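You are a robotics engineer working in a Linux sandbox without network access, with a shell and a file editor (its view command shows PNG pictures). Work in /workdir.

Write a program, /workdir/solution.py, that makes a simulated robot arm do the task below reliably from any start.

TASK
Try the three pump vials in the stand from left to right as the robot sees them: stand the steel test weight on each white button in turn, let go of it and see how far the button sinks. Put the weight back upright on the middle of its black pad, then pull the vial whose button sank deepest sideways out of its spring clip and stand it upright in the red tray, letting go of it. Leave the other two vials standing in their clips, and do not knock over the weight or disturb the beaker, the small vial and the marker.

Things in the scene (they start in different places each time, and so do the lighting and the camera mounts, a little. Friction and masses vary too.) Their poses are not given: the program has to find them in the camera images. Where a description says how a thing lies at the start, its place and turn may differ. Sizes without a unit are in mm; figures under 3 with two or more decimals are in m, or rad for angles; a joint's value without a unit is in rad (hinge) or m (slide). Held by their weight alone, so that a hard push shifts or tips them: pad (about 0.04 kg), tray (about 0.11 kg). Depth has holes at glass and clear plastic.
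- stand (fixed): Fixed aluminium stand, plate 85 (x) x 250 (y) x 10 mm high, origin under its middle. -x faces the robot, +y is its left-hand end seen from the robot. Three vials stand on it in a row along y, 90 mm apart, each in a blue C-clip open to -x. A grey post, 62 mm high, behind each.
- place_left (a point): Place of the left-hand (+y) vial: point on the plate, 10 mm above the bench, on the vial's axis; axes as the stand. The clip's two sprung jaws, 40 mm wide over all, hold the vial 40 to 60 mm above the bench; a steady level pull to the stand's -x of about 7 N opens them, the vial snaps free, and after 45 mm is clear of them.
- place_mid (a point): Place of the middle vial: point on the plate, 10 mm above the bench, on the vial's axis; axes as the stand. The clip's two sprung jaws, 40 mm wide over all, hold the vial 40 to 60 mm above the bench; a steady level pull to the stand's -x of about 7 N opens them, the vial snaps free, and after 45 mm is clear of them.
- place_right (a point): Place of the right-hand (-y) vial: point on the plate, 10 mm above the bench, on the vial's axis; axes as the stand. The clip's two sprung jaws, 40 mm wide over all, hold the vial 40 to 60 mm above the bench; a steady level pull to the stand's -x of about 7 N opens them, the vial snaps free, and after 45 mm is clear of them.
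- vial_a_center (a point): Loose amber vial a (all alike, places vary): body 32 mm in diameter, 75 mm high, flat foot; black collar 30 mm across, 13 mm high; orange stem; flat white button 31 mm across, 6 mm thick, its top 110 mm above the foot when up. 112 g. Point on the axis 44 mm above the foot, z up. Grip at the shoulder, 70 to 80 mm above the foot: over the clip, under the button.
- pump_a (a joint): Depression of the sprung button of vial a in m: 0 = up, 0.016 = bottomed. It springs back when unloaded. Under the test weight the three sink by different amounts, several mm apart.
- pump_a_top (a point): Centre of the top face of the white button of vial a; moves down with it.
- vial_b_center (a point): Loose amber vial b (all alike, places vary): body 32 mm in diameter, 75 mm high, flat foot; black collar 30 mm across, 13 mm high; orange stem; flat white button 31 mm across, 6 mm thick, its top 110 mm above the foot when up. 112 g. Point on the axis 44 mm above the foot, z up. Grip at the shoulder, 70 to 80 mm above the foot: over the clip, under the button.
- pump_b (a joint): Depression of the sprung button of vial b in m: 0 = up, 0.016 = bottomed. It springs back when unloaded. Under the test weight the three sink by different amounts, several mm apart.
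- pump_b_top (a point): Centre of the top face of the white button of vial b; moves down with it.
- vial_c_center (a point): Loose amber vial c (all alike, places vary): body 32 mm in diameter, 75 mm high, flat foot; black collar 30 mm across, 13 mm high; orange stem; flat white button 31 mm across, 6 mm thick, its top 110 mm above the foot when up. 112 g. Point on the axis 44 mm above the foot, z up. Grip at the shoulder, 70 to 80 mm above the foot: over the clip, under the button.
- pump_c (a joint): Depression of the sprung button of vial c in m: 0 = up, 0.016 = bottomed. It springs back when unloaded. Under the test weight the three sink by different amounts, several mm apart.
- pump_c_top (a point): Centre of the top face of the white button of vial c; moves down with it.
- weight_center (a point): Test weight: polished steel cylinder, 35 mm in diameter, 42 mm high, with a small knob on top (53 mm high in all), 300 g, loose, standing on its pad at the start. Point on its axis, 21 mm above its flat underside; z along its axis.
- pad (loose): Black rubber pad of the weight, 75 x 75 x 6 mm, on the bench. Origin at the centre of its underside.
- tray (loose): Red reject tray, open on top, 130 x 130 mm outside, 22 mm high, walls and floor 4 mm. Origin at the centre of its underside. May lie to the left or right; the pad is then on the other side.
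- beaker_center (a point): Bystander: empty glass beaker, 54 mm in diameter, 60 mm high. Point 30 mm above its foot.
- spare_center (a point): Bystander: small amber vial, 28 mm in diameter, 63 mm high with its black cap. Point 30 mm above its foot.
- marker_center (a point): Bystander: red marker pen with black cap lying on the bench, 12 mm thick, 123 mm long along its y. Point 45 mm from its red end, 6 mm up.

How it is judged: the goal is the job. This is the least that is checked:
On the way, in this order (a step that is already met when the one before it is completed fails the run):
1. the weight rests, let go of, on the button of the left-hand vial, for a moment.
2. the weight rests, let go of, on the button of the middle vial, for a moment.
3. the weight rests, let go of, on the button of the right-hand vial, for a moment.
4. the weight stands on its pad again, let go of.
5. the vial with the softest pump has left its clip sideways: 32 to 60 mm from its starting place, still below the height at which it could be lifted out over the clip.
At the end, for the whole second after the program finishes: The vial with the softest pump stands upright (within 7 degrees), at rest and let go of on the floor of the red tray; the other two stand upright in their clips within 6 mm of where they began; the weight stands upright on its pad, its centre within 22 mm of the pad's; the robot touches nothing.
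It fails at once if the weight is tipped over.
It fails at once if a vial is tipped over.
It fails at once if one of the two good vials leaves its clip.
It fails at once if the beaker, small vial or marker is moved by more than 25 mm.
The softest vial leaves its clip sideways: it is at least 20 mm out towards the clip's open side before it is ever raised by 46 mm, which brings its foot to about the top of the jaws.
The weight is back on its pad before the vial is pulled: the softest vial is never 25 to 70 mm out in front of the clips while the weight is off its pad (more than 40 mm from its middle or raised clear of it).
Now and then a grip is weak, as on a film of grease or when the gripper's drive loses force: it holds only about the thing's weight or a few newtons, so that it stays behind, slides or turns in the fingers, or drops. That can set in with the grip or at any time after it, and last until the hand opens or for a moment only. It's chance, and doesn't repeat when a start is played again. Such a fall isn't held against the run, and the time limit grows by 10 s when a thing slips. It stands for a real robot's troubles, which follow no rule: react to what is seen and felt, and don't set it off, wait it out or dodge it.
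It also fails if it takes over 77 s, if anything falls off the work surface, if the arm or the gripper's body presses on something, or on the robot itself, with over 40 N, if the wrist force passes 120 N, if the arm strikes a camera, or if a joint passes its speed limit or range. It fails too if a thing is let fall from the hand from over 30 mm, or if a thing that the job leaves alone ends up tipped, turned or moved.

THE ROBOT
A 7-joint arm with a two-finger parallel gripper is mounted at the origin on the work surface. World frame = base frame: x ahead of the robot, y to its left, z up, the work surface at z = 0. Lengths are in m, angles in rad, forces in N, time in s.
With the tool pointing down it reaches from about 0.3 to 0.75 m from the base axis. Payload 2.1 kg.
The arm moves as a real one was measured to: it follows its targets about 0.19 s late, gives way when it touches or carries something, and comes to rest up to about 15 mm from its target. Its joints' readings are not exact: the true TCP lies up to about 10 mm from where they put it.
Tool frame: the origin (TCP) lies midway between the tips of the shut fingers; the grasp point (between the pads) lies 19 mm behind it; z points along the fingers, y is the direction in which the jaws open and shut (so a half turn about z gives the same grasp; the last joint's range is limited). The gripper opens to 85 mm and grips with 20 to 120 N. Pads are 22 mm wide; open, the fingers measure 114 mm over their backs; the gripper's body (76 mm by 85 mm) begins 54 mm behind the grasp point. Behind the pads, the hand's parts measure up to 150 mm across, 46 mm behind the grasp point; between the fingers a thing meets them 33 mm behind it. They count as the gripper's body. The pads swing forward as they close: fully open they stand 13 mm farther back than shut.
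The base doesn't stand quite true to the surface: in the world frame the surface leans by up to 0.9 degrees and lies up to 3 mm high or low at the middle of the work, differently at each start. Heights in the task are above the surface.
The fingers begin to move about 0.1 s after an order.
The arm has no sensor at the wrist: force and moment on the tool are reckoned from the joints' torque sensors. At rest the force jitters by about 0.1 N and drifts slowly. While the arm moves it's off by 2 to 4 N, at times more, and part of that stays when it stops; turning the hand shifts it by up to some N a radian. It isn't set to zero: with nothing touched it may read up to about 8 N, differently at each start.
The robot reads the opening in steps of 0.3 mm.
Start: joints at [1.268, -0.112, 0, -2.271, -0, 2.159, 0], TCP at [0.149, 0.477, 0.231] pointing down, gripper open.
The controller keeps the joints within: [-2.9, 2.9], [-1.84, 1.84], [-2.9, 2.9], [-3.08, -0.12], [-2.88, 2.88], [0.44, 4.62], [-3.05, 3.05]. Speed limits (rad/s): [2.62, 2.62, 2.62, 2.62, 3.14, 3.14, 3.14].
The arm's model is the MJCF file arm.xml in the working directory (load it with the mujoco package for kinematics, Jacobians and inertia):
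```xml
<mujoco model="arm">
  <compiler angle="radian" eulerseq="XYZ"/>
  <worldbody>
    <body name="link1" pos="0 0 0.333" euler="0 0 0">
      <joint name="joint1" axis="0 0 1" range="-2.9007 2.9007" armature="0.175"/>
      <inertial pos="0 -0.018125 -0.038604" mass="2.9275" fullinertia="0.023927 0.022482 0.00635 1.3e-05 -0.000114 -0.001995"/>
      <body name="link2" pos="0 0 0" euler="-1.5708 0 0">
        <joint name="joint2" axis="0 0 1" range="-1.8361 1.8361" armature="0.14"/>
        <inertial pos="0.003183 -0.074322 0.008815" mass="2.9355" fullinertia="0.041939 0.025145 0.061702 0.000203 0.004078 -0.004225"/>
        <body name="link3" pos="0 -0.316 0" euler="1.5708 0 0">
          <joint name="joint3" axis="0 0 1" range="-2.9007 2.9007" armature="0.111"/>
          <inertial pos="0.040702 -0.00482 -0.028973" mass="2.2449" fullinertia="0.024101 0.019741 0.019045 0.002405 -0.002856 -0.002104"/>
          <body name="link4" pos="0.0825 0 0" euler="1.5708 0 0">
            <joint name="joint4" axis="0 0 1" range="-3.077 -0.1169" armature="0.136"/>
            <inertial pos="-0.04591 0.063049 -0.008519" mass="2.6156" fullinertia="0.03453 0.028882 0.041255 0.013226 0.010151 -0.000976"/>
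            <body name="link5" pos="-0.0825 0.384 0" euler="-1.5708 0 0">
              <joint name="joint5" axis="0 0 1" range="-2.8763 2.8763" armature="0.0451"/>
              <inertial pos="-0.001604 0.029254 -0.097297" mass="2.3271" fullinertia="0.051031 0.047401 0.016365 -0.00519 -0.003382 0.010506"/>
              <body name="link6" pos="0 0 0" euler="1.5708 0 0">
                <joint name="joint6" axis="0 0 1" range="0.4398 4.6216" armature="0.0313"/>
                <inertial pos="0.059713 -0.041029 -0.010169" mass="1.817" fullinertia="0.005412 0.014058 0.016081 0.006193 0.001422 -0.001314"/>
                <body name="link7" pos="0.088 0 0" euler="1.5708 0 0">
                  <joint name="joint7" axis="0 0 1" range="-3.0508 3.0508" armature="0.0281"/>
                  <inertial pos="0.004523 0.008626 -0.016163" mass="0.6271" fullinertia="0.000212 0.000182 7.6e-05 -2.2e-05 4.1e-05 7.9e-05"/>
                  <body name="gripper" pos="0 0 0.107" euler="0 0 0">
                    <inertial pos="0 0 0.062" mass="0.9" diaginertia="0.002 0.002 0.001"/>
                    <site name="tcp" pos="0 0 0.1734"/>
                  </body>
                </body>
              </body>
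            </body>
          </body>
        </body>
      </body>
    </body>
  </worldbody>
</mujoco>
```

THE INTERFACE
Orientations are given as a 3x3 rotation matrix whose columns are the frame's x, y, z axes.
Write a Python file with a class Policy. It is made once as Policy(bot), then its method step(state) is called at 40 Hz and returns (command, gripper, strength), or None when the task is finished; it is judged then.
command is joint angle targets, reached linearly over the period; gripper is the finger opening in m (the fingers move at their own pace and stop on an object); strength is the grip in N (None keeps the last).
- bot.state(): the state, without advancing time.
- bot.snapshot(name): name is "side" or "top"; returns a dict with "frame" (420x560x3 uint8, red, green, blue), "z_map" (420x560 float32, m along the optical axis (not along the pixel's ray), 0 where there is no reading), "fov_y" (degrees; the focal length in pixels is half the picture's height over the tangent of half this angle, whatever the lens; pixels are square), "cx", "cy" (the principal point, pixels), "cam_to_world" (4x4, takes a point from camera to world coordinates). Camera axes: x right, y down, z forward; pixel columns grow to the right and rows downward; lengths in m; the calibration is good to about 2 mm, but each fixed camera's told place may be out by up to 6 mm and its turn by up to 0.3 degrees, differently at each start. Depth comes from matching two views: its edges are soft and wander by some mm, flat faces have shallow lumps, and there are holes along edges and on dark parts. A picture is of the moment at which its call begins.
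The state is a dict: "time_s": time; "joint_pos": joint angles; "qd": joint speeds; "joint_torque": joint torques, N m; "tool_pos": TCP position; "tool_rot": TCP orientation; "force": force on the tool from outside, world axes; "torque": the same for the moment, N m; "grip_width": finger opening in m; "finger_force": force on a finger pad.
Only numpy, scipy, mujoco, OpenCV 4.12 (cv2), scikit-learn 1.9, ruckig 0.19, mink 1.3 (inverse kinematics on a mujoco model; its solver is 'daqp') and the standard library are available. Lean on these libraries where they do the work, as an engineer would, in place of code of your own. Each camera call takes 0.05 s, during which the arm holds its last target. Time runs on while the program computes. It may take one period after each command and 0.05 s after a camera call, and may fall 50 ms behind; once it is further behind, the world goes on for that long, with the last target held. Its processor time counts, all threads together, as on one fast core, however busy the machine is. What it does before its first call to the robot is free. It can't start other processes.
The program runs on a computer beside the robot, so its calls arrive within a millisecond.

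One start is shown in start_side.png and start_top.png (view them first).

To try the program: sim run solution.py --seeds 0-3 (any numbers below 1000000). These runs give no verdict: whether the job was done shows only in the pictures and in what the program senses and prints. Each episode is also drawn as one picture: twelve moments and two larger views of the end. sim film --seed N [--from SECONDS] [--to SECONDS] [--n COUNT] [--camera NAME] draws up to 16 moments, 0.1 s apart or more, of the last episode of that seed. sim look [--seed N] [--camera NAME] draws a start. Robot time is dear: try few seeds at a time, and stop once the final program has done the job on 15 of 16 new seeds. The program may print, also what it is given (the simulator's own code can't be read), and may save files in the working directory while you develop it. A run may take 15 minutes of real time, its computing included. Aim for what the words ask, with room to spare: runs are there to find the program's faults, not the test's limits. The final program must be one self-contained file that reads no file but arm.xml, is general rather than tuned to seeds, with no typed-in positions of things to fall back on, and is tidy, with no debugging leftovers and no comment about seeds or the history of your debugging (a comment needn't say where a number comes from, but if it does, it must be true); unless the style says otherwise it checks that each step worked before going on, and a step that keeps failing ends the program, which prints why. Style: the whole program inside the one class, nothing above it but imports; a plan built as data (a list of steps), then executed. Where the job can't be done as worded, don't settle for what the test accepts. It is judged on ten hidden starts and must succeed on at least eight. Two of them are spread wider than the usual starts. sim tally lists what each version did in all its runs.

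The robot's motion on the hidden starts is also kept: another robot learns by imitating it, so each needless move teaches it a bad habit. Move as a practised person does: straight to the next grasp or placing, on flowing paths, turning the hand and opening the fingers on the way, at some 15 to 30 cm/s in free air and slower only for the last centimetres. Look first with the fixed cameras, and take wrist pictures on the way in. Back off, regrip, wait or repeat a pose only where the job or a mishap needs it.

View /workdir/start_side.png

View /workdir/start_top.png

```bash
cd /workdir; ls -la; sim --help; sim run --help; sim look --help; sim film --help; nproc; python -V
```

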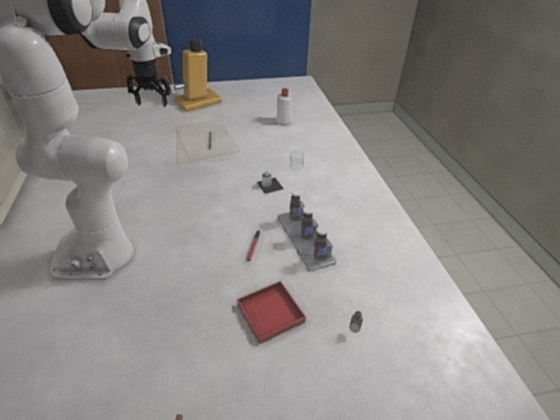

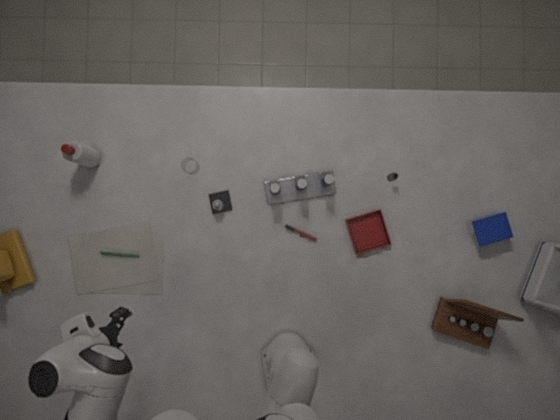

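```text
total 604
drwxr-xr-x  3 agent agent   4096 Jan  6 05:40 .
drwxr-xr-x 23 root  root    4096 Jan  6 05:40 ..
-rw-r--r--  1 agent agent   2518 Jan  1  1970 arm.xml
drwxr-xr-x  2 agent agent   4096 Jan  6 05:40 pics
-rw-r--r--  1 agent agent 300761 Jan  1  1970 start_side.png
-rw-r--r--  1 agent agent 296740 Jan  1  1970 start_top.png
usage: sim [-h] {run,look,film,tally} ...

positional arguments:
  {run,look,film,tally}

options:
  -h, --help            show this help message and exit
usage: sim run [-h] [--seeds SEEDS] [--film] program

positional arguments:
  program

options:
  -h, --help     show this help message and exit
  --seeds SEEDS
  --film
usage: sim look [-h] [--seed SEED] [--camera CAMERA]

options:
  -h, --help       show this help message and exit
  --seed SEED
  --camera CAMERA
usage: sim film [-h] [--seed SEED] [--from START] [--to STOP] [--n N]
                [--camera CAMERA]

options:
  -h, --help       show this help message and exit
  --seed SEED
  --from START
  --to STOP
  --n N
  --camera CAMERA
4
Python 3.13.15
```

```bash
cd /workdir; mkdir -p data; cat > grab.py <<'E'
import numpy as np, pickle, time
class Policy:
    def __init__(s,bot):
        s.bot=bot
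        d={'state':bot.state()}
        for n in ('side','top'):
            d[n]=[bot.snapshot(n) for _ in range(6)]
        try:
            d['wrist']=bot.snapshot('wrist')
        except Exception as e: print('wrist',e)
        import glob
        k=len(glob.glob('data/s*.pkl'))
        pickle.dump(d,open('data/s%02d.pkl'%k,'wb'))
        print(k,d['state'])
        for n in ('side','top'): print({a:b for a,b in d[n][0].items() if a not in('frame','z_map')})
    def step(s,st): return None
E
sim run grab.py --seeds 0-1; ls data pics
```

```text
seed 0: ran (1.9 s)
  peaks (forces smoothed over 0.04 s; joint_speed as a share of its limit): {'wrist_N': 0.04, 'joint_speed': 0.0}
  printed:
    wrist cameras: side, top
    0 {'time_s': 0.0, 'joint_pos': array([ 1.26799563e+00, -1.12614470e-01, -5.81164283e-04, -2.27012537e+00,
           -3.70551260e-08,  2.15943438e+00,  8.34039992e-06]), 'qd': array([-0.00090263, -0.00029567, -0.00124682, -0.00063806,  0.00027482,
            0.00136344, -0.00040328]), 'joint_torque': array([  0.79921205, -27.93920398,   0.66861032,  22.88485576,
             0.94850249,   1.95952327,  -0.19444144]), 'tool_pos': array([0.14950444, 0.47760857, 0.23214908]), 'tool_rot': array([[ 2.98753316e-01,  9.54330233e-01,  5.12328105e-04],
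           [ 9.54328432e-01, -2.98753748e-01,  1.85512156e-03],
           [ 1.92345854e-03, -6.52944419e-05, -9.99998148e-01]]), 'force': array([ 1.97096263,  1.67826616, -2.67650205]), 'torque': array([ 0.21611273, -0.4518123 , -0.12540866]), 'finger_force': 0.0, 'grip_width': 0.08552599999999999}
    {'fov_y': 57.58030608046273, 'cx': 272.27307692049686, 'cy': 205.25015823324898, 'cam_to_world': array([[ 0.97551748, -0.13320323,  0.174993  ,  0.32018106],
           [-0.21988114, -0.60606742,  0.7644178 , -0.85668273],
           [ 0.00423464, -0.78418058, -0.62051824,  0.80404476],
           [ 0.        ,  0.        ,  0.        ,  1.        ]])}
    {'fov_y': 62.11326717926893, 'cx': 279.3087360607427, 'cy': 211.24239261070497, 'cam_to_world': array([[-0.00735576, -0.99771194,  0.067207  ,  0.4414418 ],
           [-0.99995395,  0.00775321,  0.00565488,  0.00612126],
           [-0.00616302, -0.06716231, -0.99772303,  1.2362358 ],
           [ 0.        ,  0.        ,  0.        ,  1.        ]])}
seed 1: ran (1.9 s)
  peaks (forces smoothed over 0.04 s; joint_speed as a share of its limit): {'wrist_N': 0.04, 'joint_speed': 0.0}
  printed:
    wrist cameras: side, top
    1 {'time_s': 0.0, 'joint_pos': array([ 1.26800106e+00, -1.12598844e-01, -5.89901553e-04, -2.27012978e+00,
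            1.45446734e-06,  2.15945449e+00, -2.36887119e-06]), 'qd': array([-0.00102005,  0.00052143,  0.00147631,  0.00121389,  0.00083918,
            0.00029543,  0.00095504]), 'joint_torque': array([  0.16266542, -26.74230425,   0.04495516,  23.9169522 ,
             0.62397132,   2.85982406,  -0.19183695]), 'tool_pos': array([0.14950629, 0.47761029, 0.23214103]), 'tool_rot': array([[ 2.98746999e-01,  9.54332212e-01,  5.10244180e-04],
           [ 9.54330410e-01, -2.98747427e-01,  1.85585180e-03],
           [ 1.92353329e-03, -6.74886180e-05, -9.99998148e-01]]), 'force': array([-0.33299758, -3.10428708, -0.73076103]), 'torque': array([-0.12798928,  0.0299586 , -0.11292757]), 'finger_force': 0.0, 'grip_width': 0.08552599999999999}
    {'fov_y': 57.58030608046273, 'cx': 272.27307692049686, 'cy': 205.25015823324898, 'cam_to_world': array([[ 0.96991757, -0.17941948,  0.16452528,  0.32943952],
           [-0.24111897, -0.61508911,  0.75068437, -0.83459277],
           [-0.03348969, -0.76777212, -0.63984718,  0.82702794],
           [ 0.        ,  0.        ,  0.        ,  1.        ]])}
    {'fov_y': 62.11326717926893, 'cx': 279.3087360607427, 'cy': 211.24239261070497, 'cam_to_world': array([[-2.04891438e-02, -9.97740170e-01,  6.39902200e-02,
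             4.38330964e-01],
           [-9.99790075e-01,  2.04474677e-02, -1.30617952e-03,
             2.77296648e-02],
           [-5.21018343e-06, -6.40035493e-02, -9.97949671e-01,
             1.25622747e+00],
           [ 0.00000000e+00,  0.00000000e+00,  0.00000000e+00,
             1.00000000e+00]])}
2 run
data:
s00.pkl
s01.pkl

pics:
```

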